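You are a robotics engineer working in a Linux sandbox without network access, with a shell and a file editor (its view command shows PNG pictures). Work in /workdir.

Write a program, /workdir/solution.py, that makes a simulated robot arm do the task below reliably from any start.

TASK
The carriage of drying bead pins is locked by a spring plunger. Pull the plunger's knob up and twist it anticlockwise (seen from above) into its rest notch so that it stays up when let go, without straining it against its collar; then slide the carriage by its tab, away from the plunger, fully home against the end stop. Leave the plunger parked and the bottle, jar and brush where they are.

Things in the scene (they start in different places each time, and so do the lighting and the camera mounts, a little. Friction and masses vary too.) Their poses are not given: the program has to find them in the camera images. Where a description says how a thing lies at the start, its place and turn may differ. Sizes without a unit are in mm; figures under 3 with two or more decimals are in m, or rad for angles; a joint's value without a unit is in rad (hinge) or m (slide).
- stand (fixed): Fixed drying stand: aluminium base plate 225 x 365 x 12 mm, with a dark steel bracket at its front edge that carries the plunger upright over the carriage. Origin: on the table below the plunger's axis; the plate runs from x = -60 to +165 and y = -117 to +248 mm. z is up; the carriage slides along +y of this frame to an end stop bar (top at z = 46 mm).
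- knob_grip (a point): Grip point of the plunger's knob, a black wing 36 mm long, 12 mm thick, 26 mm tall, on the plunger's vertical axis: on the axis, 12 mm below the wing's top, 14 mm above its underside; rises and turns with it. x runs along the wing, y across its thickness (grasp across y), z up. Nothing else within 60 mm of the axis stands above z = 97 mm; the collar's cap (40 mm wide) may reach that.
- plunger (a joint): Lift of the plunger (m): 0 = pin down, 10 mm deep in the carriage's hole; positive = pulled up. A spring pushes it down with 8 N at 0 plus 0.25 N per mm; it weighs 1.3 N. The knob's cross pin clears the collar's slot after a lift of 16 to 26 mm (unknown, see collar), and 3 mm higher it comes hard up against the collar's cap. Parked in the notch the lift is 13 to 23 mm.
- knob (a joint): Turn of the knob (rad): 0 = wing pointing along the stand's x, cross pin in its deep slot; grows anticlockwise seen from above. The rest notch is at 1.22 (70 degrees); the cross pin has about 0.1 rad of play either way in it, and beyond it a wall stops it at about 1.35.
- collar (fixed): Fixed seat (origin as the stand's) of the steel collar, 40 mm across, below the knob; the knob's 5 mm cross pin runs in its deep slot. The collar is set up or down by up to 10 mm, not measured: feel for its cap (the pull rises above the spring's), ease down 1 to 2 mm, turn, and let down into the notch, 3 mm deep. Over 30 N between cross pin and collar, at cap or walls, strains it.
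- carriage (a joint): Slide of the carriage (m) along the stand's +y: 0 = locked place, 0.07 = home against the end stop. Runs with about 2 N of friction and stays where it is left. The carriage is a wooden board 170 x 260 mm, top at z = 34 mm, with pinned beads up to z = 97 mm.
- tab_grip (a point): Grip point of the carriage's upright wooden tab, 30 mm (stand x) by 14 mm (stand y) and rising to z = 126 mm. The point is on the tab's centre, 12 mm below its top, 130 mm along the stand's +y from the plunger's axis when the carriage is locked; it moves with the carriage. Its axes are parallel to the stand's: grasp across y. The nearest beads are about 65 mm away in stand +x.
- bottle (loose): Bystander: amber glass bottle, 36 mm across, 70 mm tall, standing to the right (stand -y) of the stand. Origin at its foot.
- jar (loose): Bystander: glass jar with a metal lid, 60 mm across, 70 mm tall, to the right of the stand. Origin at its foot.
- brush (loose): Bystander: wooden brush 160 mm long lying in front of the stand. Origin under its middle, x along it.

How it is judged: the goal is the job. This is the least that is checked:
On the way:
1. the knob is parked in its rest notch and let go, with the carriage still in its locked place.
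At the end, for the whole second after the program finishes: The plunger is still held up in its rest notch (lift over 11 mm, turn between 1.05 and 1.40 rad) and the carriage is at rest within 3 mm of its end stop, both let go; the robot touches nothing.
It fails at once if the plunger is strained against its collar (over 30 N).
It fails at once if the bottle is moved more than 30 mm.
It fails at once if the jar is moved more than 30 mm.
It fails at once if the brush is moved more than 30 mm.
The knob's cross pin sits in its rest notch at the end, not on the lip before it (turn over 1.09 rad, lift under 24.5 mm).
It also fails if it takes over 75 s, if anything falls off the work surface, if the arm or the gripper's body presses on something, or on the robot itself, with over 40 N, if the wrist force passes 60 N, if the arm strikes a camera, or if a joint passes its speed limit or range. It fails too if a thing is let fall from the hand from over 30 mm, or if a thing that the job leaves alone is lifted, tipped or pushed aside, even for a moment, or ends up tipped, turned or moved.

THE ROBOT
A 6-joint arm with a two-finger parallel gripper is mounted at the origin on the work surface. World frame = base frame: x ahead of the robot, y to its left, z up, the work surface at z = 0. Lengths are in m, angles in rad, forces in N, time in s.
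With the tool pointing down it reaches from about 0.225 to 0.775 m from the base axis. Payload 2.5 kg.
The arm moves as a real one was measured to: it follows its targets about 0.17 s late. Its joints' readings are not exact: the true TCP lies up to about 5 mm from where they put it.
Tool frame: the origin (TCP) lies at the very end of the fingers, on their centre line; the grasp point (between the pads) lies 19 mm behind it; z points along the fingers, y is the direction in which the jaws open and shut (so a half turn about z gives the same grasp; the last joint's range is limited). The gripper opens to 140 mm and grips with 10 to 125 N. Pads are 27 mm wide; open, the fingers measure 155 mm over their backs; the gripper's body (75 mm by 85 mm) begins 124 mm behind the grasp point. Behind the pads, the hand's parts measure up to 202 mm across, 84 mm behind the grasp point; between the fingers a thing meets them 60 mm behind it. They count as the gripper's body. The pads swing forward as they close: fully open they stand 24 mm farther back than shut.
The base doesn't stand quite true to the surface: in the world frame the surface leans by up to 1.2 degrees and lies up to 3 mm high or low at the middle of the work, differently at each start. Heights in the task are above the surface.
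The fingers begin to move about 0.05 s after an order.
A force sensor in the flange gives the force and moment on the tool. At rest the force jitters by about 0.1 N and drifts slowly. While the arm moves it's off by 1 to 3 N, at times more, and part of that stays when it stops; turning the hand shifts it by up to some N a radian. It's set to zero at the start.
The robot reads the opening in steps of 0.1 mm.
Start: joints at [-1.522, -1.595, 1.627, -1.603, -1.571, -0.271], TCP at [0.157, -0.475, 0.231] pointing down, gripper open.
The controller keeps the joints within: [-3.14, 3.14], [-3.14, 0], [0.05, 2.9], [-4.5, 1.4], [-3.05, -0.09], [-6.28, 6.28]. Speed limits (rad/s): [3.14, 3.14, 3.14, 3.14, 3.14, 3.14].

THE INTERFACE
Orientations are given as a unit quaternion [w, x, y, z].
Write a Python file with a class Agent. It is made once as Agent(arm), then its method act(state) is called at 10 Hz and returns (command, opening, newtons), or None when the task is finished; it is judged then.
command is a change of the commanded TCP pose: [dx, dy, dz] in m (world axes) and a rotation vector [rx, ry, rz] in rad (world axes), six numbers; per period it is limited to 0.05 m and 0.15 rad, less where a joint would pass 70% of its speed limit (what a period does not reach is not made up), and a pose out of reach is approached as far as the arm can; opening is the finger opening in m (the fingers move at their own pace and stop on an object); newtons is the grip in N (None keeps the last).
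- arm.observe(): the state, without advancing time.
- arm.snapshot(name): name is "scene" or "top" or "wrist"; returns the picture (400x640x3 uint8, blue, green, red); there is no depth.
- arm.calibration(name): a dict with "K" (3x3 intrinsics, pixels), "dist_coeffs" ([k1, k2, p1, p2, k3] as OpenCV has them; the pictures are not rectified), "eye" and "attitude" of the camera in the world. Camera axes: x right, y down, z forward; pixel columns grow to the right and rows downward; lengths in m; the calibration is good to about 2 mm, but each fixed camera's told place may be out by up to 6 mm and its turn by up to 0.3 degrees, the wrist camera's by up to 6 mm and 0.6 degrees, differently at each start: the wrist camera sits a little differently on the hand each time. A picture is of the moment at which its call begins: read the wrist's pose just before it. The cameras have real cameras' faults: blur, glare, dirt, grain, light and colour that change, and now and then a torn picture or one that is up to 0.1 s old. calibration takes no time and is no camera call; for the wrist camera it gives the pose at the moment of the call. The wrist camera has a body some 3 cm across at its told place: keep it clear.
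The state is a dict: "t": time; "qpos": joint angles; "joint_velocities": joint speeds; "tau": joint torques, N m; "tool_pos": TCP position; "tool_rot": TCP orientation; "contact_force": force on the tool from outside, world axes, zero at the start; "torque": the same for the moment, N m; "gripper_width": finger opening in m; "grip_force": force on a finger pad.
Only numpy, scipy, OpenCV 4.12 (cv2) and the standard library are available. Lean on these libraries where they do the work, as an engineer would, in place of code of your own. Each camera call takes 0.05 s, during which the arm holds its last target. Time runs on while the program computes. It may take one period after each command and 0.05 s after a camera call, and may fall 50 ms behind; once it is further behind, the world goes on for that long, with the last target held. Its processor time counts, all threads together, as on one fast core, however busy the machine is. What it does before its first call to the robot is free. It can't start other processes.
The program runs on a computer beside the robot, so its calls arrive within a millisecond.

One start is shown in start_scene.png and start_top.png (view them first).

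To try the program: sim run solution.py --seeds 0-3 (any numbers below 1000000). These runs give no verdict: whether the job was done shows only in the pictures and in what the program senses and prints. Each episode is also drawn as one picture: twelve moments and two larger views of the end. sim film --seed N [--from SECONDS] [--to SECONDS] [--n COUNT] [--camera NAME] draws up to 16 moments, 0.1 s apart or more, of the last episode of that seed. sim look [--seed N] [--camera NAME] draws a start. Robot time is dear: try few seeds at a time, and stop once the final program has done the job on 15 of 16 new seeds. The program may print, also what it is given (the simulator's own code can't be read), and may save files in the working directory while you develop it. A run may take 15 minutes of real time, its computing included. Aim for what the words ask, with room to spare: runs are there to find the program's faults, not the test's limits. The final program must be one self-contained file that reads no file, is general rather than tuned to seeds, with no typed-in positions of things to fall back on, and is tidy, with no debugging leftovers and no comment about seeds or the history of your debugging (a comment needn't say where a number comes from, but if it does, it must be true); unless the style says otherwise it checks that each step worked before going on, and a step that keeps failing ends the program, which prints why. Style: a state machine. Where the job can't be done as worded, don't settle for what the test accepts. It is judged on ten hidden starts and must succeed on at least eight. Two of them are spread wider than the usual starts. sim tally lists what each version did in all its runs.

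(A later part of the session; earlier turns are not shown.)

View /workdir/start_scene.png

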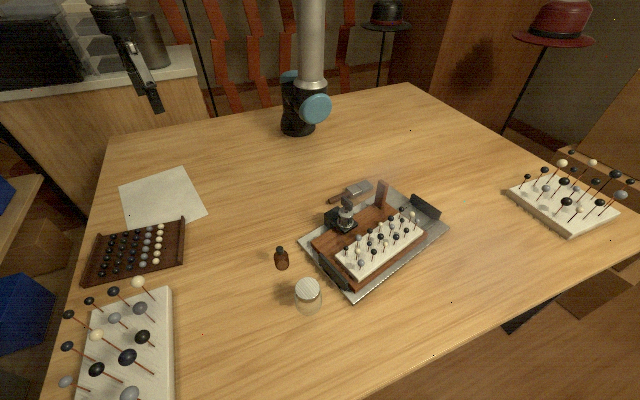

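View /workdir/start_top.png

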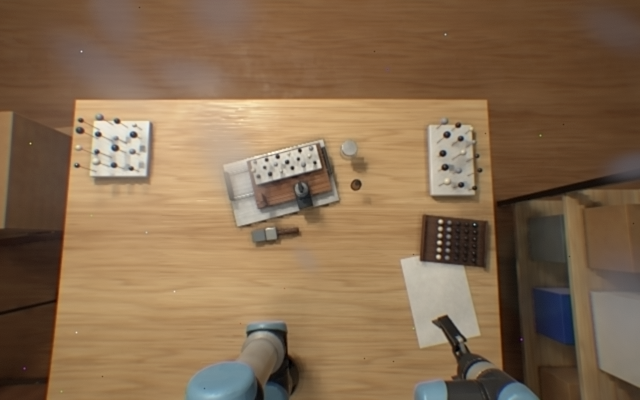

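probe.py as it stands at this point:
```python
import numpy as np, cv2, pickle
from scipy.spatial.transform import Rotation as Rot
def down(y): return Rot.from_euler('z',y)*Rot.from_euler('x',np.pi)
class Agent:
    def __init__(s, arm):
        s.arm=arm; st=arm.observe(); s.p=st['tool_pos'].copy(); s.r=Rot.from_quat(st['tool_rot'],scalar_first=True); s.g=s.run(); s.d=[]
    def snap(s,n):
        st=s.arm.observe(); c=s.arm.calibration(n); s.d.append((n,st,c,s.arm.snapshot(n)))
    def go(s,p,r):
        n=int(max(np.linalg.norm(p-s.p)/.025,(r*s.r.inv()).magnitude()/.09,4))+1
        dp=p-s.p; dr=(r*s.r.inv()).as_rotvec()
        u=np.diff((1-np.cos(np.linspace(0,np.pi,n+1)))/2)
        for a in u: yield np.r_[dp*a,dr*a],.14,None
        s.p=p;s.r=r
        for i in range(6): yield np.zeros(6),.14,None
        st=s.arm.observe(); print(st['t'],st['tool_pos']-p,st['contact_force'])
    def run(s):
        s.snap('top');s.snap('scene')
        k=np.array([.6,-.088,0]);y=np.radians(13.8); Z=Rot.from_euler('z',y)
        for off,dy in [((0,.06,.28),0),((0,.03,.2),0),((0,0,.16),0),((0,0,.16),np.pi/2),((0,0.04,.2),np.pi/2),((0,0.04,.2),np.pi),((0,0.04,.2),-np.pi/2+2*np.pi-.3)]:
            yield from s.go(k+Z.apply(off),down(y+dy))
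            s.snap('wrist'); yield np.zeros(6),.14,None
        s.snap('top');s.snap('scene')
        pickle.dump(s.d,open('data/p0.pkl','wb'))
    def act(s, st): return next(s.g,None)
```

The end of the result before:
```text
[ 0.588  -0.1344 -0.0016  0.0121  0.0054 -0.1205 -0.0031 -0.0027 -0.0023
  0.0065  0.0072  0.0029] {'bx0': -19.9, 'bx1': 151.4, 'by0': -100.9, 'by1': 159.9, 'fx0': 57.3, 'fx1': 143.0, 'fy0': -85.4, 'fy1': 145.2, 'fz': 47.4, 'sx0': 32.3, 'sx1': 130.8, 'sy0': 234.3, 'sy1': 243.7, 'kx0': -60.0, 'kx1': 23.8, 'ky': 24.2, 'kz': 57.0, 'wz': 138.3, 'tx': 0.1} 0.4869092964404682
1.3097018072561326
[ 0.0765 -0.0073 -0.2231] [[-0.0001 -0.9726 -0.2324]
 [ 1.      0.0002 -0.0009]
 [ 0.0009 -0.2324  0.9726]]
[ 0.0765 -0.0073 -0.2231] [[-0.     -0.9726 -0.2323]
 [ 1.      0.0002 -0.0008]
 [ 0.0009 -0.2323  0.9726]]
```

```bash
cd /workdir; cat > vis.py <<'E'
from dataclasses import dataclass, replace

import cv2
import numpy as np
from scipy.ndimage import map_coordinates
from scipy.optimize import least_squares
from scipy.spatial.transform import Rotation

MM = 1e-3


def rotation(quaternion):
    return Rotation.from_quat(quaternion, scalar_first=True)


def about_z(angle):
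    return Rotation.from_rotvec([0.0, 0.0, angle])


# ---------------------------------------------------------------- the stand's model

@dataclass(frozen=True)
class Part:
    """A box in the stand's frame, and how it looks."""
    name: str
    low: tuple        # mm
    high: tuple       # mm
    moves_with: str   # "stand", "carriage" or "knob"
    shade: tuple      # rough (brightness, redness) relative to the table
    contrast: tuple   # how (brightness, redness) rise on crossing its outline inwards; None: not traced


DARK = (-1.0, 0.0)
PARTS = (
    Part("plate", (-60, -117, 0), (165, 248, 12), "stand", (-0.1, -0.7), (0.0, -1.0)),
    Part("board", (-20, -100, 18), (150, 160, 34), "carriage", (-0.7, 0.2), (-0.3, 1.0)),
    Part("foam", (57, -85, 34), (143, 145, 48), "carriage", (0.1, -0.6), (1.0, -0.3)),
    Part("end stop", (30, 230, 12), (130, 244, 46), "stand", (-1.0, -0.7), DARK),
    Part("back stop", (30, -114, 12), (130, -101, 46), "stand", (-1.0, -0.7), None),
    Part("post", (-60, -24, 12), (-30, 24, 57), "stand", (-1.2, -0.7), DARK),
    Part("bracket", (-30, -24, 47), (24, 24, 57), "stand", (-1.2, -0.7), DARK),
    Part("collar", (-18, -18, 57), (18, 18, 92), "stand", (-0.6, -0.7), None),
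    Part("tab", (-15, 123, 34), (15, 137, 126), "carriage", (-0.7, 0.2), None),
    Part("wing", (-18, -6, 112), (18, 6, 138), "knob", (-1.2, -0.7), DARK),
)


@dataclass(frozen=True)
class Estimate:
    """The stand's pose and joints, and the error in the wrist camera's told pose."""
    origin: np.ndarray
    yaw: float
    lean: np.ndarray = (0.0, 0.0)
    camera_shift: np.ndarray = (0.0, 0.0, 0.0)
    camera_turn: np.ndarray = (0.0, 0.0, 0.0)
    slide: float = 0.0
    lift: float = 0.0
    turn: float = 0.0

    @property
    def attitude(self):
        return Rotation.from_rotvec([*self.lean, 0.0]) * about_z(self.yaw)

    def point(self, xyz):
        """World position of a point given in the stand's frame."""
        return self.origin + self.attitude.apply(xyz)

    def frame(self, body):
        """World origin and rotation matrix of the stand, the carriage or the knob."""
        shift = (0.0, self.slide * (body == "carriage"), self.lift * (body == "knob"))
        return self.point(shift), (self.attitude * about_z(self.turn * (body == "knob"))).as_matrix()


# ---------------------------------------------------------------- vision

class View:
    """One picture, with the poses of the camera and the hand when it was taken."""

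    def __init__(self, state, calibration, picture):
        self.tool_pos, self.tool_rot = state["tool_pos"], rotation(state["tool_rot"])
        self.K, self.distortion = calibration["K"], calibration["dist_coeffs"]
        self.eye, self.attitude = calibration["eye"], rotation(calibration["attitude"])
        self.picture = cv2.GaussianBlur(picture.astype(np.float32), (0, 0), 0.8)

    def pose(self, estimate):
        return (self.eye + self.attitude.apply(estimate.camera_shift),
                self.attitude * Rotation.from_rotvec(estimate.camera_turn))

    def project(self, points, estimate):
        eye, attitude = self.pose(estimate)
        rays = attitude.inv().apply(points - eye)
        xy = rays[:, :2] / rays[:, 2:]
        r2 = np.sum(xy ** 2, axis=1, keepdims=True)
        k1, k2, _, _, k3 = self.distortion
        return xy * (1 + r2 * (k1 + r2 * (k2 + r2 * k3))) * np.diag(self.K)[:2] + self.K[:2, 2]

    def behind_hand(self, points):
        """Which points the open fingers or the gripper's body may cover (wrist camera)."""
        eye = self.tool_rot.inv().apply(self.eye - self.tool_pos)
        rays = self.tool_rot.inv().apply(points - self.eye)
        face = 0.022
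        at_face = eye + rays * ((eye[0] - face) / np.maximum(-rays[:, :1], 1e-6))
        depth, side = at_face[:, 2], np.abs(at_face[:, 1])
        return (depth < -0.1) | ((depth < -0.01) & (side > 0.045))


def match_plan(view, guess, reach, yaws, cell):
    """Find the stand's plan in a picture flattened onto the carriage's height.

    Searches `reach` either way from the guess; returns the estimate and its correlation.
    """
    low, high = np.array([-80, -137]) * MM, np.array([185, 268]) * MM
    size = np.round((high - low) / cell).astype(int)
    plan = np.zeros((size[1], size[0], 2), np.float32)
    for part in PARTS:
        (x0, y0), (x1, y1) = (np.round((np.array(c[:2]) * MM - low) / cell).astype(int)
                              for c in (part.low, part.high))
        plan[y0:y1, x0:x1] = part.shade
    plan = cv2.GaussianBlur(plan, (0, 0), 1.0)

    middle = (low + high) / 2
    centre = guess.point([*middle, 34 * MM])
    half = int((reach + np.linalg.norm(high - middle)) / cell)
    steps = np.arange(-half, half + 1) * cell
    grid = np.stack([*np.meshgrid(steps, steps), np.zeros((len(steps),) * 2)], axis=-1) + centre
    pixels = view.project(grid.reshape(-1, 3), guess).reshape(*grid.shape[:2], 2).astype(np.float32)
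    flat = np.log(cv2.remap(view.picture, pixels, None, cv2.INTER_LINEAR, borderMode=cv2.BORDER_REPLICATE) + 10)
    shades = np.dstack([flat.mean(axis=2), flat[..., 2] - flat[..., 0]])

    window = size + 2 * int(reach / cell)
    best = (-np.inf, guess)
    for yaw in yaws:
        axes = about_z(yaw).as_matrix()[:2, :2]
        warp = np.column_stack([axes, half - axes @ (window - 1) / 2])
        turned = cv2.warpAffine(shades, warp, tuple(window), flags=cv2.INTER_LINEAR | cv2.WARP_INVERSE_MAP,
                                borderMode=cv2.BORDER_REPLICATE)
        scores = sum(cv2.matchTemplate(turned[..., c], plan[..., c], cv2.TM_CCOEFF_NORMED) for c in (0, 1)) / 2
        _, score, _, corner = cv2.minMaxLoc(scores)
        if score > best[0]:
            xy = centre[:2] + axes @ ((corner - (window - size) / 2) * cell - middle)
            best = (score, replace(guess, origin=np.array([*xy, guess.origin[2]]), yaw=yaw))
    return best[1], best[0]


def outline(part, eye, spacing=4.0):
    """Points along a box's level outline edges as seen from `eye`, and their outward normals (own frame)."""
    points, normals = [], []
    for across, along in ((0, 1), (1, 0)):
        run = np.arange(part.low[along] + 3, part.high[along] - 2.9, spacing)
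        for sign, face in ((-1, part.low[across]), (1, part.high[across])):
            side_shows = sign * (eye[across] - face * MM) > 0
            edge = np.zeros((len(run), 3))
            edge[:, across], edge[:, along] = face, run
            edge[:, 2] = part.low[2] if side_shows else part.high[2]
            points.append(edge * MM)
            normals.append(np.tile(sign * np.eye(3)[across], (len(run), 1)))
    return np.vstack(points), np.vstack(normals)


def covered(points, eye, estimate, own):
    """Which world points have another part between them and the eye."""
    hidden = np.zeros(len(points), bool)
    for part in PARTS:
        if part is own:
            continue
        origin, axes = estimate.frame(part.moves_with)
        start, rays = (eye - origin) @ axes, (points - eye) @ axes + 1e-12
        margin = np.array([2, 2, -0.5])
        a, b = ((part.low - margin) * MM - start) / rays, ((part.high + margin) * MM - start) / rays
        enter, leave = np.minimum(a, b).max(axis=1), np.maximum(a, b).min(axis=1)
        hidden |= (enter < leave) & (enter < 1)
    return hidden


@dataclass
class Trace:
    """Outline points of one part and where a picture shows them."""
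    view: View
    part: Part
    points: np.ndarray    # in the part's own frame
    pixels: np.ndarray
    normals: np.ndarray   # in the picture
    sought: int

    def misses(self, estimate, frames):
        origin, axes = frames[self.part.moves_with]
        expected = self.view.project(origin + self.points @ axes.T, estimate)
        return np.sum((expected - self.pixels) * self.normals, axis=1)


def trace(view, part, estimate, search):
    """Look for a part's outline within `search` pixels of where the estimate puts it."""
    origin, axes = estimate.frame(part.moves_with)
    eye = view.pose(estimate)[0]
    points, outward = outline(part, (eye - origin) @ axes)
    world = origin + points @ axes.T
    pixels = view.project(world, estimate)
    along = view.project(world + np.cross(outward, [0, 0, MM]) @ axes.T, estimate) - pixels
    normals = along[:, ::-1] * [1, -1] / np.linalg.norm(along, axis=1, keepdims=True)
    normals *= np.sign(np.sum(normals * (view.project(world + MM * outward @ axes.T, estimate) - pixels),
                              axis=1, keepdims=True))
    in_picture = np.all((pixels > search + 2) & (pixels < np.array(view.picture.shape[1::-1]) - search - 3), axis=1)
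    seen = in_picture & ~view.behind_hand(world) & ~covered(world, eye, estimate, part)
    points, pixels, normals = points[seen], pixels[seen], normals[seen]

    brightness, redness = part.contrast
    channel = view.picture @ (brightness / 3 + redness * np.array([-1, 0, 1])).astype(np.float32)
    step = 0.25
    offsets = np.arange(-search - step, search + 2 * step, step)
    probes = pixels[:, None] + offsets[:, None] * normals[:, None]

    def sample(shift):
        return map_coordinates(channel, (probes + shift * normals[:, None]).transpose(2, 0, 1)[::-1], order=1)

    fall = sample(-0.75) - sample(0.75)
    peak = fall.argmax(axis=1)
    found = (peak > 0) & (peak < len(offsets) - 1) & (fall.max(axis=1) > 4)
    pixels = pixels + offsets[peak, None] * normals
    return Trace(view, part, points[found], pixels[found], normals[found], len(points))


def fit_outlines(views, guess, freedom, searches=(7, 4, 2.5)):
    """Fit the model's outlines to wrist pictures.

    `freedom` maps each free field of the estimate to how far it is likely to be from the guess.
    Returns the estimate and, for each part, the share of its visible outline that lies on an edge.
    """
    sizes = [np.size(getattr(guess, name)) for name in freedom]
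    spread = np.concatenate([np.broadcast_to(s, n) for s, n in zip(freedom.values(), sizes)])

    def moved(x):
        changes = np.split(x * spread, np.cumsum(sizes)[:-1])
        return replace(guess, **{name: getattr(guess, name) + change.squeeze()
                                 for name, change in zip(freedom, changes)})

    def misses(x):
        estimate = moved(x)
        frames = {body: estimate.frame(body) for body in ("stand", "carriage", "knob")}
        return [t.misses(estimate, frames) for t in traces]

    def residuals(x):
        pixels = np.concatenate(misses(x))
        robust = np.sign(pixels) * np.sqrt(np.log1p((pixels / scale) ** 2)) * scale
        return np.concatenate([robust / EDGE_NOISE, x])

    x = np.zeros(len(spread))
    for search in searches:
        scale = search / 4
        traces = [trace(view, part, moved(x), search) for view in views for part in PARTS if part.contrast]
        x = least_squares(residuals, x, max_nfev=8, ftol=1e-3).x
    hits, sought = {}, {}
    for t, miss in zip(traces, misses(x)):
        hits[t.part.name] = hits.get(t.part.name, 0) + np.sum(np.abs(miss) < 1.2)
        sought[t.part.name] = sought.get(t.part.name, 0) + t.sought
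    return moved(x), {name: hits[name] / max(sought[name], 1) for name in hits}

EDGE_NOISE = 2.0
E
cat > tv.py <<'E'
from vis import *
import pickle,time
np.set_printoptions(precision=4,suppress=True)
def draw(v,e,f=2):
    im=cv2.resize(v.picture.astype(np.uint8),None,fx=f,fy=f,interpolation=cv2.INTER_CUBIC)
    for p in PARTS:
        if p.contrast:
            t=trace(v,p,e,3);o,a=e.frame(p.moves_with)
            for q,m in zip(v.project(o+t.points@a.T,e),t.pixels):
                cv2.circle(im,tuple(int(round(z)) for z in (q+.5)*f-.5),1,(0,255,0) if np.linalg.norm(q-m)<1.2 else (255,0,255),-1)
    return im
FREE=dict(origin=(.02,.02,.004),yaw=.05,lean=.012,camera_shift=.0035,camera_turn=.006,lift=.003)
if __name__=='__main__':
    d=pickle.load(open('data/p0.pkl','rb'));V=[View(*x[1:]) for x in d]
    g=Estimate(np.array([.5,-.07,0]),0.)
    t=time.time();e,s=match_plan(V[0],g,.4,np.radians(np.arange(-180,180,4)),.005);print(e,s,time.time()-t)
    t=time.time();e,s=match_plan(V[2],e,.04,e.yaw+np.radians(np.arange(-8,8.1,1)),.002);print(e,s,time.time()-t)
    t=time.time();e,s=fit_outlines(V[2:3],e,FREE);print(e,s,time.time()-t)
    t=time.time();e,s=fit_outlines(V[2:9],e,FREE);print(e,s,time.time()-t)
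    cv2.imwrite('m.png',np.vstack([np.hstack([draw(V[i],e)[:,200:1200] for i in r]) for r in ((3,5),(7,8))]))
    for f in ['start_top.png','pics/look_1.png','pics/look_2.png','pics/look_3.png']:
        e,s=match_plan(View(d[0][1],d[0][2],cv2.imread(f)),g,.4,np.radians(np.arange(-180,180,4)),.005);print(e.origin,np.degrees(e.yaw),s)
E
OMP_NUM_THREADS=1 python3 tv.py
```

View /workdir/m.png

```text
Estimate(origin=array([ 0.5976, -0.1325,  0.    ]), yaw=np.float64(-0.13962634015954636), lean=(0.0, 0.0), camera_shift=(0.0, 0.0, 0.0), camera_turn=(0.0, 0.0, 0.0), slide=0.0, lift=0.0, turn=0.0) 0.6644423007965088 0.6000783443450928
Estimate(origin=array([ 0.5823, -0.1356,  0.    ]), yaw=np.float64(-0.12217304763960307), lean=(0.0, 0.0), camera_shift=(0.0, 0.0, 0.0), camera_turn=(0.0, 0.0, 0.0), slide=0.0, lift=0.0, turn=0.0) 0.7191951274871826 0.6526813507080078
Estimate(origin=array([ 0.5824, -0.1354, -0.0008]), yaw=np.float64(-0.12251023037651071), lean=array([0.0102, 0.0001]), camera_shift=array([ 0.    ,  0.0001, -0.0006]), camera_turn=array([-0.0008,  0.0026,  0.0006]), slide=0.0, lift=np.float64(0.0005702517787689272), turn=0.0) {'plate': np.float64(0.7474226804123711), 'board': np.float64(0.9290780141843972), 'foam': np.float64(0.9807692307692307), 'end stop': np.float64(0.5925925925925926), 'post': np.float64(0.9583333333333334), 'bracket': np.float64(0.45454545454545453), 'wing': np.float64(0.3333333333333333)} 0.28768253326416016
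Estimate(origin=array([ 0.5878, -0.1341, -0.0003]), yaw=np.float64(-0.12547571251845896), lean=array([0.0061, 0.0056]), camera_shift=array([-0.0029, -0.004 , -0.0011]), camera_turn=array([0.0034, 0.0077, 0.0048]), slide=0.0, lift=np.float64(0.0013318295616331706), turn=0.0) {'plate': np.float64(0.8179871520342612), 'board': np.float64(0.9350473612990527), 'foam': np.float64(0.7540777917189461), 'end stop': np.float64(0.6507352941176471), 'post': np.float64(0.7745664739884393), 'bracket': np.float64(0.5706521739130435), 'wing': np.float64(0.43157894736842106)} 1.3675990104675293
[ 0.6039 -0.0839  0.    ] 16.0 0.7847499847412109
[0.5594 0.0441 0.    ] 52.0 0.8287587761878967
[ 0.6137 -0.0902  0.    ] -16.0 0.8213449716567993
[ 0.4775 -0.2408  0.    ] 12.000000000000002 0.8353690505027771
```

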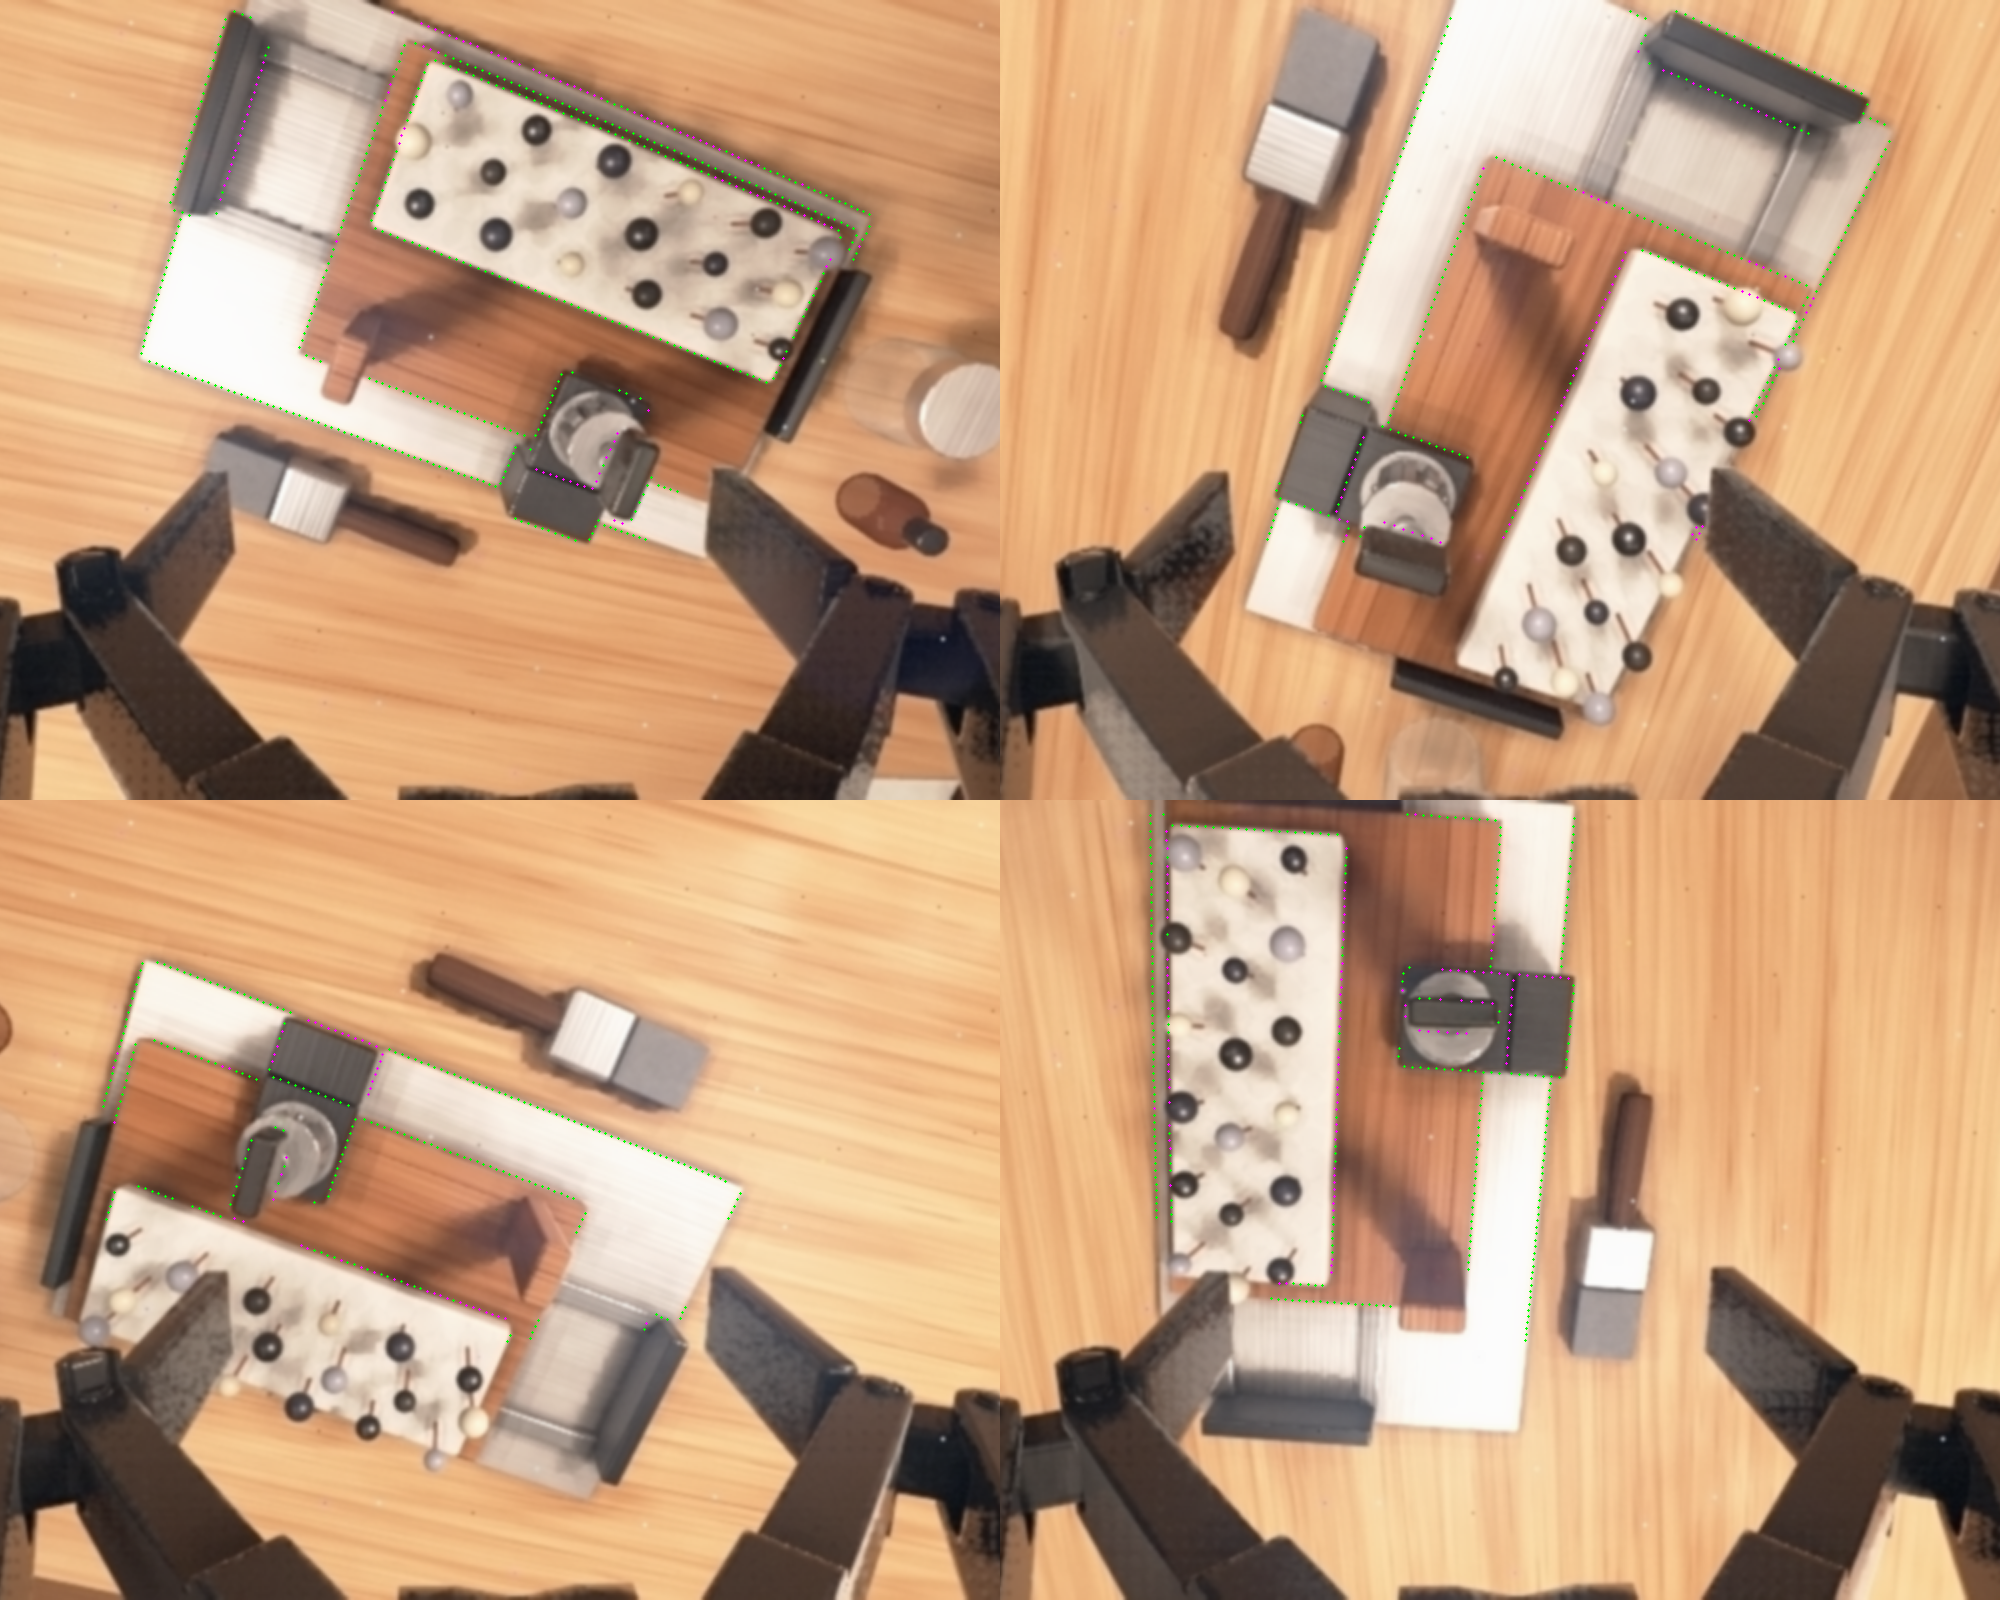

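```bash
cd /workdir; cat > dims.py <<'E'
from tv import *
import vis
d=pickle.load(open('data/p0.pkl','rb'));V=[View(*x[1:]) for x in d][2:9]
e=Estimate(np.array([0.5878, -0.1341, -0.0003]),-0.1254,np.array([0.0061, 0.0056]),np.array([-0.0029, -0.004 , -0.0011]),np.array([0.0034, 0.0077, 0.0048]))
e,s=fit_outlines(V,e,FREE,(3,3,3,3));print(e,s)
e=replace(e,lift=0.)
for p in PARTS:
    if not p.contrast: continue
    for ax in (0,1):
      for sg,face in ((-1,p.low[ax]),(1,p.high[ax])):
        out=[]
        for v in V:
            t=trace(v,p,e,6);m=-t.misses(e,{b:e.frame(b) for b in('stand','carriage','knob')});k=np.isclose(t.points[:,ax]*1e3,face)
            out.append('%5.1f%s'%(np.median(m[k]),'t' if np.isclose(t.points[k][0,2]*1e3,p.high[2]) else 'b') if k.sum()>1 else '   -  ')
        print('%-9s'%p.name,'xy'[ax],'%4d'%face,*out)
E
OMP_NUM_THREADS=1 python3 dims.py
```

```text
Estimate(origin=array([ 0.5877, -0.1341, -0.0002]), yaw=np.float64(-0.12630447976777515), lean=array([0.0057, 0.0059]), camera_shift=array([-0.0032, -0.0042, -0.0011]), camera_turn=array([0.003 , 0.0085, 0.0058]), slide=0.0, lift=np.float64(0.001313414374190534), turn=0.0) {'plate': np.float64(0.8090128755364807), 'board': np.float64(0.925575101488498), 'foam': np.float64(0.7121401752190237), 'end stop': np.float64(0.6470588235294118), 'post': np.float64(0.791907514450867), 'bracket': np.float64(0.5597826086956522), 'wing': np.float64(0.3894736842105263)}
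plate     x  -60   0.0t   0.0t   0.3t   0.0t   0.0t  -0.2b   0.0t
plate     x  165   1.5t   1.5t   1.3t   0.2t   0.3t    -    -0.3t
plate     y -117   0.9t   0.6t   0.9t    -      -    -0.3t    -  
plate     y  248   0.0t  -0.2t   0.3t   0.5t  -0.2t   0.0t    -  
board     x  -20   0.3t   0.3t   0.5t   0.7b   0.5b   0.7b   0.5t
board     x  150   0.0t   0.0t   0.0t   0.1t   0.0t    -      -  
board     y -100  -0.4t  -0.3t   0.2t    -      -     0.6t   0.8t
board     y  160   0.5t   0.2t   0.3t   0.5t   0.3t   0.5t   0.2t
foam      x   57  -0.2b  -0.3t  -0.2t  -1.2b  -1.3b  -1.3b  -1.2b
foam      x  143  -1.0t  -1.0t  -1.0t  -0.5t  -1.0t    -    -1.3t
foam      y  -85  -0.5t  -0.2t   0.0t    -      -    -0.2t   0.0t
foam      y  145   0.2t  -0.2t   0.0t   0.2t   0.0b  -0.1t  -0.2t
end stop  x   30  -0.2t   0.2t  -0.8t   0.7b   0.3b   0.2b    -  
end stop  x  130  -0.2t    -      -     0.0t  -0.5t    -      -  
end stop  y  230   1.5b   1.5b  -2.5b   1.0b   2.5b  -0.6b    -  
end stop  y  244  -0.5t  -0.7t  -0.5t  -0.5t  -0.5t    -      -  
post      x  -60  -0.3t  -0.3t    -     0.6t   0.5t  -1.5b   0.2t
post      x  -30    -      -      -     1.0t   1.0t   0.7t    -  
post      y  -24   0.2t   0.7t    -     0.7t   0.1t   1.3t   1.8t
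post      y   24   0.8b   0.8b   1.0b   0.8b   0.8b  -2.3b   0.3t
bracket   x  -30   1.5t   1.5t   1.5t    -      -      -     2.0t
bracket   x   24  -5.5b  -0.5b  -0.8b    -      -      -     0.7t
bracket   y  -24    -      -      -      -      -      -     2.1t
bracket   y   24   0.7b   0.4b   0.1b   0.3b   0.5b   0.0b   0.3t
wing      x  -18  -0.9t  -1.3t    -    -0.9b    -    -0.5b  -0.6t
wing      x   18  -1.5b    -    -1.4b    -      -     2.6t  -1.4t
wing      y   -6  -0.4t   0.4t   0.4t    -      -     0.4t   2.1t
wing      y    6  -1.8b  -2.2b  -1.1b  -3.3b    -    -5.6b  -2.6b
```

```bash
cd /workdir; python3 - <<'E'
s=open('vis.py').read()
a=s.index('    def behind_hand');b=s.index('def match_plan')
s=s[:a].rstrip()+'\n\n\n'+s[b:]
a=s.index('def covered');b=s.index('@dataclass\nclass Trace')
s=s[:a]+'''def covered(points, view, estimate, own):
    """Which world points have another part, or the open hand, between them and the wrist camera."""
    margin = np.array([2, 2, -0.5])
    boxes = [(*estimate.frame(part.moves_with), part.low - margin, part.high + margin)
             for part in PARTS if part is not own]
    boxes += [(view.tool_pos, view.tool_rot.as_matrix(), low, high) for low, high in OPEN_HAND]
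    eye = view.pose(estimate)[0]
    hidden = np.zeros(len(points), bool)
    for origin, axes, low, high in boxes:
        start, rays = (eye - origin) @ axes, (points - eye) @ axes + 1e-12
        a, b = (np.multiply(low, MM) - start) / rays, (np.multiply(high, MM) - start) / rays
        enter, leave = np.minimum(a, b).max(axis=1), np.maximum(a, b).min(axis=1)
        hidden |= (enter < leave) & (enter < 1)
    return hidden


'''+s[b:]
s=s.replace("~view.behind_hand(world) & ~covered(world, eye, estimate, part)","~covered(world, view, estimate, part)")
s=s.replace('''(-30, 24, 57), "stand", (-1.2, -0.7), DARK)''','''(-30, 24, 52), "stand", (-1.2, -0.7), None)''')
s=s.replace('(-30, -24, 47), (24, 24, 57)','(-60, -24.5, 47), (24.5, 24.5, 57)').replace('(57, -85, 34), (143, 145, 48)','(58, -85, 34), (142, 145, 48)')
s=s.replace('''DARK),
)
''','''DARK),
)
# Boxes (mm, tool frame) round the open fingers and their linkages.
OPEN_HAND = (((-20, 62, -110), (20, 105, -15)), ((-20, -105, -110), (20, -62, -15)),
             ((-24, 25, -150), (24, 105, -90)), ((-24, -105, -150), (24, -25, -90)))
''')
open('vis.py','w').write(s)
E
sed -i 's/e,s=fit_outlines(V,e,FREE,(3,3,3,3))/e,s=fit_outlines(V,e,dict(FREE,lift=.01),(7,6,4,3))/; s/^e=replace.*//' dims.py
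cat >> dims.py <<'E'
cs=[(405,205),(395,225),(370,235),(290,245),(295,260),(250,160),(340,110)]
o=[draw(v,e,5)[5*y-300:5*y+300,5*x-300:5*x+300] for v,(x,y) in zip(V,cs)][1:]
cv2.imwrite('m.png',np.vstack([np.hstack(o[i:i+3]) for i in (0,3)]))
E
OMP_NUM_THREADS=1 python3 dims.py
```

View /workdir/m.png

```text
Estimate(origin=array([ 0.5877, -0.1341, -0.0002]), yaw=np.float64(-0.1259533045130365), lean=array([0.0073, 0.0009]), camera_shift=array([-0.0033, -0.0042, -0.0011]), camera_turn=array([0.0027, 0.0086, 0.0058]), slide=0.0, lift=np.float64(-0.00014454451913182073), turn=0.0) {'plate': np.float64(0.8357915437561455), 'board': np.float64(0.9156626506024096), 'foam': np.float64(0.8843243243243243), 'end stop': np.float64(0.5901060070671378), 'bracket': np.float64(0.7992277992277992), 'wing': np.float64(0.4492753623188406)}
plate     x  -60   0.0t   0.0t   0.2t   0.0t   0.0t  -0.3b   0.0t
plate     x  165   1.2t   1.5t   1.2t  -0.2t   0.0t  -0.5t  -0.5t
plate     y -117   1.4t   0.4t   0.5t   1.0t   0.8t  -0.3t    -  
plate     y  248   0.0t  -0.2t   0.3t   0.1t  -0.3t  -0.1t   0.0t
board     x  -20   0.2t   0.2t   0.3t   0.5b   0.3b   0.5b   0.3t
board     x  150   0.0t   0.0t   0.0t  -0.2t  -0.2t    -    -0.2t
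board     y -100  -0.5t  -0.5t   0.0t  -1.4t   0.7t   0.6t   0.6t
board     y  160   0.5t   0.3t   0.5t   0.5t   0.3t   0.5t   0.3t
foam      x   58   0.5b   0.5t   0.7t  -0.3b  -0.5b  -0.5b  -0.5b
foam      x  142   0.0t   0.2t   0.3t   0.2t  -0.5t  -0.2t  -0.3t
foam      y  -85  -0.7t  -0.4t  -0.3t  -0.5t  -0.5t  -0.4t  -0.2t
foam      y  145   0.2b   0.0t   0.0t   0.2t   0.0b   0.0t   0.0t
end stop  x   30  -0.5t  -1.0t  -1.2t   0.5b   0.3b   0.0b  -0.3b
end stop  x  130  -0.2t    -      -    -0.3t  -0.5t    -      -  
end stop  y  230   1.5b   1.7b  -2.2b   1.3b   2.5b   0.9b  -2.6b
end stop  y  244  -0.5t  -0.8t  -0.7t  -0.9t  -0.7t    -      -  
bracket   x  -60   0.0t  -0.3t  -0.3t   0.3t   0.3t    -     0.0t
bracket   x   24   5.5b  -0.5b  -1.2b    -      -      -    -0.7t
bracket   y  -24  -0.1t   0.3t   0.3t   0.4t    -     0.6t   1.0t
bracket   y   24   0.5b   0.2b   0.0b   0.0b   0.1b  -0.3b   0.0t
wing      x  -18  -1.4t  -1.7t  -2.0t    -    -1.4b  -1.3b    -  
wing      x   18  -1.1b  -0.5b  -0.6b  -0.1t  -0.2t   3.5t  -0.4t
wing      y   -6  -0.4t  -0.2t   0.0t   0.0t  -0.5t   0.2t   1.7t
wing      y    6  -1.7b  -2.0b  -2.0b  -3.0b  -2.5b  -5.7b  -2.4b
```

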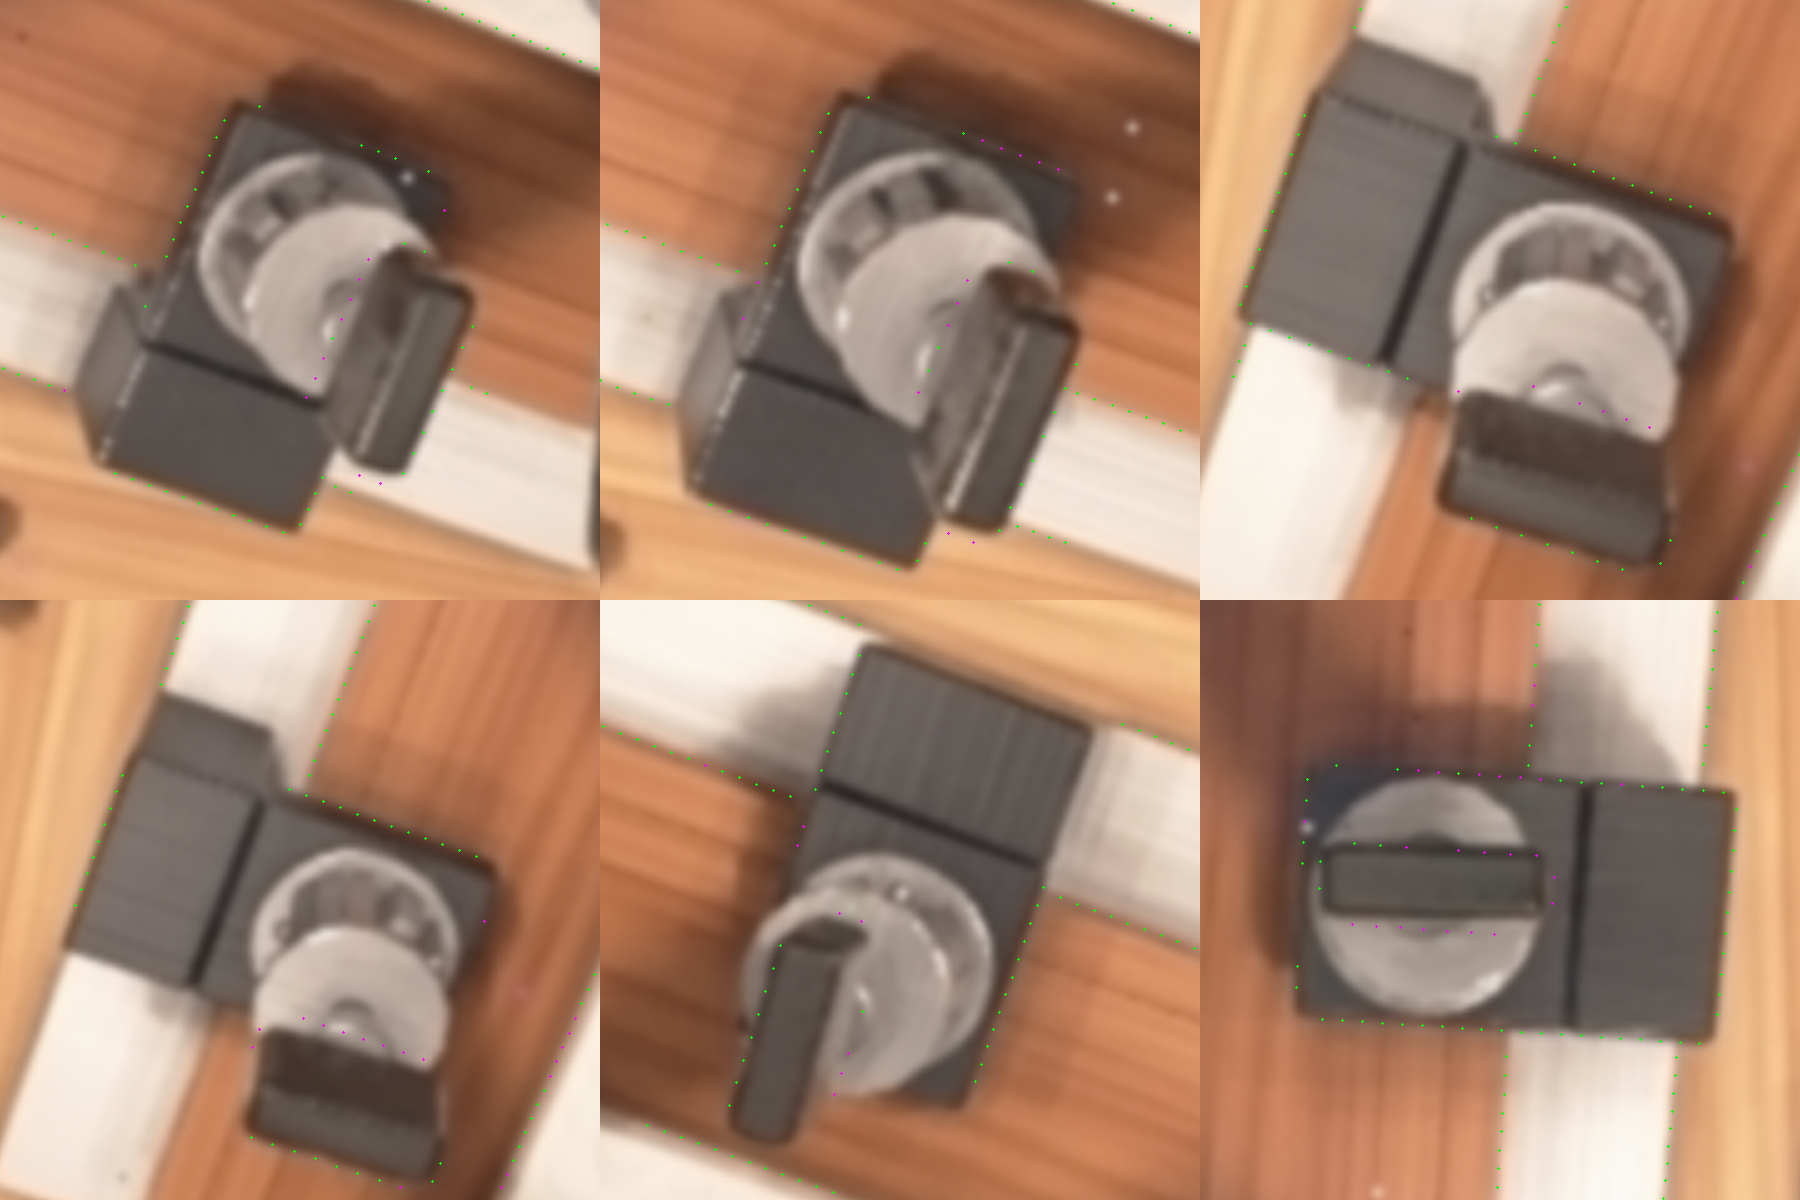

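```bash
cd /workdir; python3 - <<'E'
s=open('vis.py').read()
s=s.replace('(-18, -6, 112), (18, 6, 138)','(-17.3, -5.4, 115), (17.3, 5.4, 139)')
s=s.replace("\nEDGE_NOISE = 2.0\n","")
s=s.replace("MM = 1e-3\n","MM = 1e-3\nEDGE_NOISE = 2.0   # pixels\n")
s=s.replace("searches=(7, 4, 2.5)):","hints=None):")
s=s.replace('''guess.
    Returns the estimate and, for''','''guess.
    `hints`, one estimate per picture, say where to look first, in place of the guess.
    Returns the estimate and, for''')
s=s.replace('''    for search in searches:
        scale = search / 4
        traces = [trace(view, part, moved(x), search) for view in views for part in PARTS if part.contrast]
        x = least_squares(residuals, x, max_nfev=8, ftol=1e-3).x
''','''    hints = hints or [guess] * len(views)
    for search, scale in ((6, 4.0), (4, 1.0), (3, 0.7)):
        traces = [trace(view, part, hint, search) for view, hint in zip(views, hints)
                  for part in PARTS if part.contrast]
        x = least_squares(residuals, x, max_nfev=10, ftol=1e-3).x
        hints = [moved(x)] * len(views)
''')
open('vis.py','w').write(s)
E
cat > ctl.py <<'E'


# ---------------------------------------------------------------- the arm

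class StepFailed(Exception):
    """A step did not have the effect it should."""


class Hand:
    """Moves the hand. Each motion is a generator that yields one command per period."""

    def __init__(self, arm):
        self.arm = arm
        self.state = arm.observe()
        self.target_pos = self.pos.copy()
        self.target_rot = self.rot
        self.opening, self.grip = WIDE, GRIP
        self.bias_in_tool, self.bias_in_world = np.zeros(3), np.zeros(3)

    @property
    def pos(self):
        return self.state["tool_pos"]

    @property
    def rot(self):
        return rotation(self.state["tool_rot"])

    @property
    def force(self):
        """Outside force on the hand, world axes, less the sensor's offset."""
        return self.state["contact_force"] - self.rot.apply(self.bias_in_tool) - self.bias_in_world

    def learn_bias(self, states):
        """Find the part of the sensor's offset that turns with the hand, from readings in free air."""
        rows = np.vstack([np.hstack([rotation(s["tool_rot"]).as_matrix(), np.eye(3)]) for s in states])
        fit = np.linalg.lstsq(rows, np.concatenate([s["contact_force"] for s in states]), rcond=0.05)[0]
        self.bias_in_tool, self.bias_in_world = fit[:3], fit[3:]

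    def tare(self):
        self.bias_in_world = self.bias_in_world + self.force

    def look(self, camera):
        return View(self.arm.observe(), self.arm.calibration(camera), self.arm.snapshot(camera))

    def step(self, shift=(0.0, 0.0, 0.0), turn=(0.0, 0.0, 0.0)):
        self.target_pos = self.target_pos + shift
        self.target_rot = Rotation.from_rotvec(turn) * self.target_rot
        return np.concatenate([shift, turn]), self.opening, self.grip

    def wait(self, seconds):
        for _ in range(round(seconds / PERIOD)):
            yield self.step()

    def glide(self, pos, rot, speed, force_limit=None):
        """Go straight to a pose; with a force limit, back off and fail on meeting something."""
        start = self.target_pos
        shift, turn = pos - start, (rot * self.target_rot.inv()).as_rotvec()
        seconds = np.pi / 2 * max(np.linalg.norm(shift) / speed, np.linalg.norm(turn) / TURN_SPEED, 0.2)
        progress = (1 - np.cos(np.linspace(0, np.pi, int(seconds / PERIOD) + 2))) / 2
        for share in [*np.diff(progress), 0, 0, 0, 0]:
            yield self.step(shift * share, turn * share)
            if force_limit and np.linalg.norm(self.force) > force_limit:
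                force = np.linalg.norm(self.force)
                yield self.step(self.pos - self.target_pos - 3 * MM * shift / np.linalg.norm(shift))
                yield from self.glide(start, self.target_rot, speed)
                raise StepFailed(f"met {force:.0f} N on the way")

    def travel(self, pos, rot, speed=TRAVEL_SPEED):
        """Go to a pose through free air, making up what the controller leaves out."""
        for _ in range(3):
            yield from self.glide(pos, rot, speed)
            yield from self.wait(0.1)
            if np.linalg.norm(pos - self.pos) < MM and (rot * self.rot.inv()).magnitude() < 0.01:
                return
            yield from self.wait(0.3)
            self.target_pos, self.target_rot = self.pos.copy(), self.rot
        raise StepFailed(f"cannot reach {np.round(pos, 3)}")

    def fingers_to(self, opening, each_period=None):
        """Order an opening and wait until the fingers have stopped."""
        self.opening = opening
        widths = []
        while len(widths) < 30 and (len(widths) < 4 or np.ptp(widths[-3:]) > 0.25 * MM):
            yield self.step(each_period()) if each_period else self.step()
            widths.append(self.state["gripper_width"])


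# ---------------------------------------------------------------- the job

class State(Enum):
    FIND = auto()
    SURVEY = auto()
    GRASP_KNOB = auto()
    PULL = auto()
    TURN = auto()
    SEAT = auto()
    RELEASE_KNOB = auto()
    GRASP_TAB = auto()
    SLIDE = auto()
    RELEASE_TAB = auto()
    DONE = auto()


class Agent:
    def __init__(self, arm):
        self.hand = Hand(arm)
        self.stand = None
        self.state = State.FIND
        self.commands = self.run()

    def act(self, state):
        self.hand.state = state
        return next(self.commands, None)

    def run(self):
        while self.state is not State.DONE:
            try:
                self.state = yield from getattr(self, self.state.name.lower())()
            except StepFailed as why:
                print(f"{self.state.name} failed: {why}")
                return

    @property
    def up(self):
        return self.stand.attitude.apply([0.0, 0.0, 1.0])

    def facing(self, turn=0.0):
        """The hand pointing down at the stand, jaws across the stand's y, then turned anticlockwise."""
        half_turn = np.pi * (np.cos(self.stand.yaw) < 0)
        return self.stand.attitude * about_z(half_turn + turn) * Rotation.from_rotvec([np.pi, 0.0, 0.0])

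    def give_way(self):
        """A small level shift along the force on the hand, which centres it on what it holds."""
        force = self.hand.force
        sideways = force - self.up * (force @ self.up)
        size = np.linalg.norm(sideways)
        return sideways / max(size, 1e-6) * np.clip((size - 1.0) * GIVE, 0.0, 0.5 * MM)

    def pull_force(self):
        return -self.hand.force @ self.up

    def find(self):
        middle = Estimate(np.array([0.5, -0.05, 0.0]), 0.0)
        self.stand, score = match_plan(self.hand.look("top"), middle, 0.42, np.radians(np.arange(-180, 180, 4)), 5 * MM)
        print('top', score, self.stand.origin, self.stand.yaw)
        yield self.hand.step()
        return State.SURVEY

    def survey(self):
        hand = self.hand
        views, hints, readings = [], [], []
        for spot, turn in SURVEY_POSES:
            yield from hand.travel(self.stand.point(spot), self.facing(turn))
            readings.append(hand.state)
            view = hand.look("wrist")
            rough, score = match_plan(view, self.stand, 0.04, self.stand.yaw + np.radians(np.arange(-6, 7, 1.5)), 3 * MM)
            hint, support = fit_outlines([view], rough, STAND_FREEDOM)
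            print('view', score, hint.origin, hint.yaw, support)
            views.append(view)
            hints.append(hint)
            if len(views) == 1:
                self.stand = replace(self.stand, origin=np.array([*hint.origin[:2], 0.0]), yaw=hint.yaw)
        self.stand, support = fit_outlines(views, self.stand, STAND_FREEDOM, hints)
        print(self.stand, support)
        hand.learn_bias(readings)
        return State.GRASP_KNOB

    def grasp(self, spot, thickness):
        hand = self.hand
        hand.opening = NARROW
        yield from hand.travel(self.stand.point([*spot[:2], CLEAR_HEIGHT]), self.facing())
        yield from hand.fingers_to(NARROW)
        hand.tare()
        yield from hand.glide(self.stand.point(spot), self.facing(), 0.05, force_limit=8.0)
        yield from hand.wait(0.2)
        hand.tare()
        yield from hand.fingers_to(0.0, self.give_way)
        for _ in range(10):
            yield hand.step(self.give_way())
        print('width', hand.state["gripper_width"], hand.state["grip_force"], hand.force)

    def grasp_knob(self):
        yield from self.grasp(KNOB_SPOT, 12 * MM)
        self.bottom = self.hand.pos @ self.up
        return State.PULL

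    def lift(self):
        return self.hand.pos @ self.up - self.bottom

    def pull(self):
        hand = self.hand
        extra = []
        while True:
            lift = self.lift()
            excess = self.pull_force() - SPRING_RATE * lift
            if lift < 15 * MM:
                if lift > 5 * MM:
                    extra.append(excess)
            elif excess > np.median(extra) + 4.0:
                break
            if lift > 35 * MM or self.pull_force() > 30:
                raise StepFailed("no cap")
            speed = 8 * MM if lift < 13 * MM else 2 * MM
            yield hand.step(self.up * speed * PERIOD + self.give_way())
        self.cap = lift
        print('cap', lift, np.median(extra))
        yield hand.step(self.up * (self.bottom + self.cap - 1.7 * MM - hand.target_pos @ self.up))
        yield from hand.wait(0.6)
        return State.TURN

    def turn(self):
        for _ in range(35):
            yield self.hand.step(self.give_way(), self.up * NOTCH_TURN / 35)
        for _ in range(5):
            yield self.hand.step(self.give_way())
        return State.SEAT

    def seat(self):
        hand = self.hand
        while self.pull_force() > 3.0 and self.cap - self.lift() < 10 * MM:
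            yield hand.step(-self.up * 2.5 * MM * PERIOD + self.give_way())
        print('seat drop', self.cap - self.lift())
        yield from hand.wait(0.4)
        return State.RELEASE_KNOB

    def release(self):
        hand = self.hand
        yield from hand.fingers_to(NARROW)
        yield from hand.travel(hand.target_pos + self.up * (CLEAR_HEIGHT - (hand.target_pos - self.stand.origin) @ self.up), hand.target_rot, 0.12)

    def release_knob(self):
        yield from self.release()
        return State.GRASP_TAB

    def grasp_tab(self):
        yield from self.grasp(TAB_SPOT, 14 * MM)
        return State.SLIDE

    def slide(self):
        hand = self.hand
        along = self.stand.attitude.apply([0.0, 1.0, 0.0])
        start = hand.pos @ along
        while -hand.force @ along < 10 and hand.pos @ along - start < 80 * MM:
            speed = 25 * MM if hand.target_pos @ along - start < 62 * MM else 4 * MM
            give = self.give_way()
            yield hand.step(along * speed * PERIOD + give - along * (give @ along))
        print('slid', hand.pos @ along - start)
        yield hand.step(along * ((hand.pos - hand.target_pos) @ along))
        yield from hand.wait(0.6)
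        return State.RELEASE_TAB

    def release_tab(self):
        yield from self.release()
        return State.DONE
E
cat > head.py <<'E'
from enum import Enum, auto
E
cat > consts.py <<'E'
PERIOD = 0.1
WIDE, NARROW, GRIP = 0.14, 0.045, 40.0
TRAVEL_SPEED, TURN_SPEED = 0.35, 1.2
GIVE = 0.015 * MM
SPRING_RATE = 250.0
NOTCH_TURN = 1.22
CLEAR_HEIGHT = 0.19
KNOB_SPOT = np.array([0, 0, 113]) * MM
TAB_SPOT = np.array([0, 130, 99]) * MM
SURVEY_POSES = (((0.0, 0.05, 0.25), 0.0), ((0.0, 0.0, 0.19), -np.pi / 2), ((0.0, 0.0, 0.19), 0.0), ((0.0, 0.0, 0.19), np.pi / 2))
STAND_FREEDOM = dict(origin=(.02, .02, .004), yaw=.05, lean=.012, camera_shift=.0035, camera_turn=.006, lift=.003)
E
cat > log.py <<'E'

import pickle, os
np.set_printoptions(precision=4,suppress=True,legacy='1.25',linewidth=200)
_A=Agent
class Agent(_A):
    def __init__(s,arm):
        s.L=[];s.S=[]
        class P:
            observe=arm.observe; calibration=arm.calibration
            def snapshot(_,n):
                st=arm.observe();c=arm.calibration(n);im=arm.snapshot(n);s.S.append((n,st,c,im));return im
        p=P();p.observe=arm.observe;p.calibration=arm.calibration
        s.key='%.4f'%arm.calibration('top')['eye'][0]
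        super().__init__(p)
    def act(s,st):
        o=s.state
        r=super().act(st);h=s.hand
        if s.state!=o: print('  [%.1f] %s'%(st['t'],s.state.name))
        s.L.append(dict(st,state=s.state.name,f=h.force,tp=h.target_pos.copy()))
        if r is None:
            pickle.dump((s.L,s.S,s.stand and vars(s.stand)),open('data/r%s.pkl'%s.key,'wb'));print('key',s.key)
        return r
E
cat > plot.py <<'E'
import pickle,sys,numpy as np
from scipy.spatial.transform import Rotation as R
L,S,e=pickle.load(open('data/r%s.pkl'%sys.argv[1],'rb'))
A=(R.from_rotvec([*e['lean'],0])*R.from_euler('z',e['yaw'])).inv()
for l in L:
    if l['state'] in sys.argv[2:]:
        p=A.apply(l['tool_pos']-e['origin'])*1e3;tp=A.apply(l['tp']-e['origin'])*1e3
        print('%.1f %-5s'%(l['t'],l['state'][:5]),'p %.2f %.2f %.2f'%tuple(p),'| t %.2f %.2f %.2f'%tuple(tp),'| f %.1f %.1f %.1f'%tuple(A.apply(l['f'])),'| mz %.3f w %.1f g %.0f'%(l['torque'][2],l['gripper_width']*1e3,l['grip_force']))
E
python3 - <<'E'
v=open('vis.py').read();k=v.index('\n\ndef rotation')
open('solution.py','w').write(open('head.py').read()+v[:k]+open('consts.py').read()+v[k:]+open('ctl.py').read())
E
cat solution.py log.py > dev.py; sim run dev.py --seeds 1
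```

```text
seed 1: ran (52.78 s, 1.02 s of it while the program computed)
  peaks (forces smoothed over 0.04 s; joint_speed as a share of its limit): {'wrist_N': 21.28, 'joint_speed': 0.42}
  printed:
    top 0.8251063823699951 [0.5557 0.0631 0.    ] 0.8377580409572782
      [0.3] SURVEY
    view 0.7133088111877441 [ 0.5502  0.0558 -0.0019] 0.8550150873495936 {'plate': 0.9946808510638298, 'board': 0.9815950920245399, 'foam': 0.974025974025974, 'end stop': 0.5555555555555556, 'bracket': 0.48717948717948717, 'wing': 0.5}
    view 0.5024893879890442 [ 0.5565  0.0618 -0.0016] 0.8548319595734433 {'plate': 0.75, 'board': 0.6893203883495146, 'foam': 0.41379310344827586, 'end stop': 0.21428571428571427, 'bracket': 0.6923076923076923, 'wing': 0.5}
    view 0.6639789342880249 [ 0.5502  0.0551 -0.0018] 0.8551259680964511 {'plate': 0.8817204301075269, 'board': 0.9551282051282052, 'foam': 0.961038961038961, 'end stop': 0.5370370370370371, 'bracket': 0.5645161290322581, 'wing': 0.8}
    view 0.6713253259658813 [ 0.5564  0.0499 -0.0012] 0.8539336788772338 {'plate': 0.9710144927536232, 'board': 0.6275862068965518, 'foam': 0.4065040650406504, 'end stop': 0.0, 'bracket': 0.825, 'wing': 0.95}
    Estimate(origin=array([ 0.5546,  0.0557, -0.0018]), yaw=0.85101719179285, lean=array([-0.001 ,  0.0233]), camera_shift=array([ 0.0033, -0.0028, -0.0021]), camera_turn=array([0.0029, 0.003 , 0.0045]), slide=0.0, lift=-0.0011707103826601444, turn=0.0) {'plate': 0.8944281524926686, 'board': 0.8272251308900523, 'foam': 0.7327102803738318, 'end stop': 0.5511811023622047, 'bracket': 0.6222222222222222, 'wing': 0.7}
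      [12.3] GRASP_KNOB
    width 0.010185 42.900622487068176 [ 1.5228 -1.1511  1.9199]
      [20.4] PULL
    cap 0.024839591442162468 9.9985530512965
      [28.7] TURN
      [32.7] SEAT
    seat drop 0.006231293720079328
      [34.8] RELEASE_KNOB
      [36.6] GRASP_TAB
    width 0.012285 40.65349459648132 [ 0.295  -1.4968  2.0164]
      [44.0] SLIDE
    slid 0.06945352613211966
      [49.3] RELEASE_TAB
      [51.5] DONE
    key 0.4195
seed 1 drawn, picture: /workdir/pics/film_3_1.png
1 run
```

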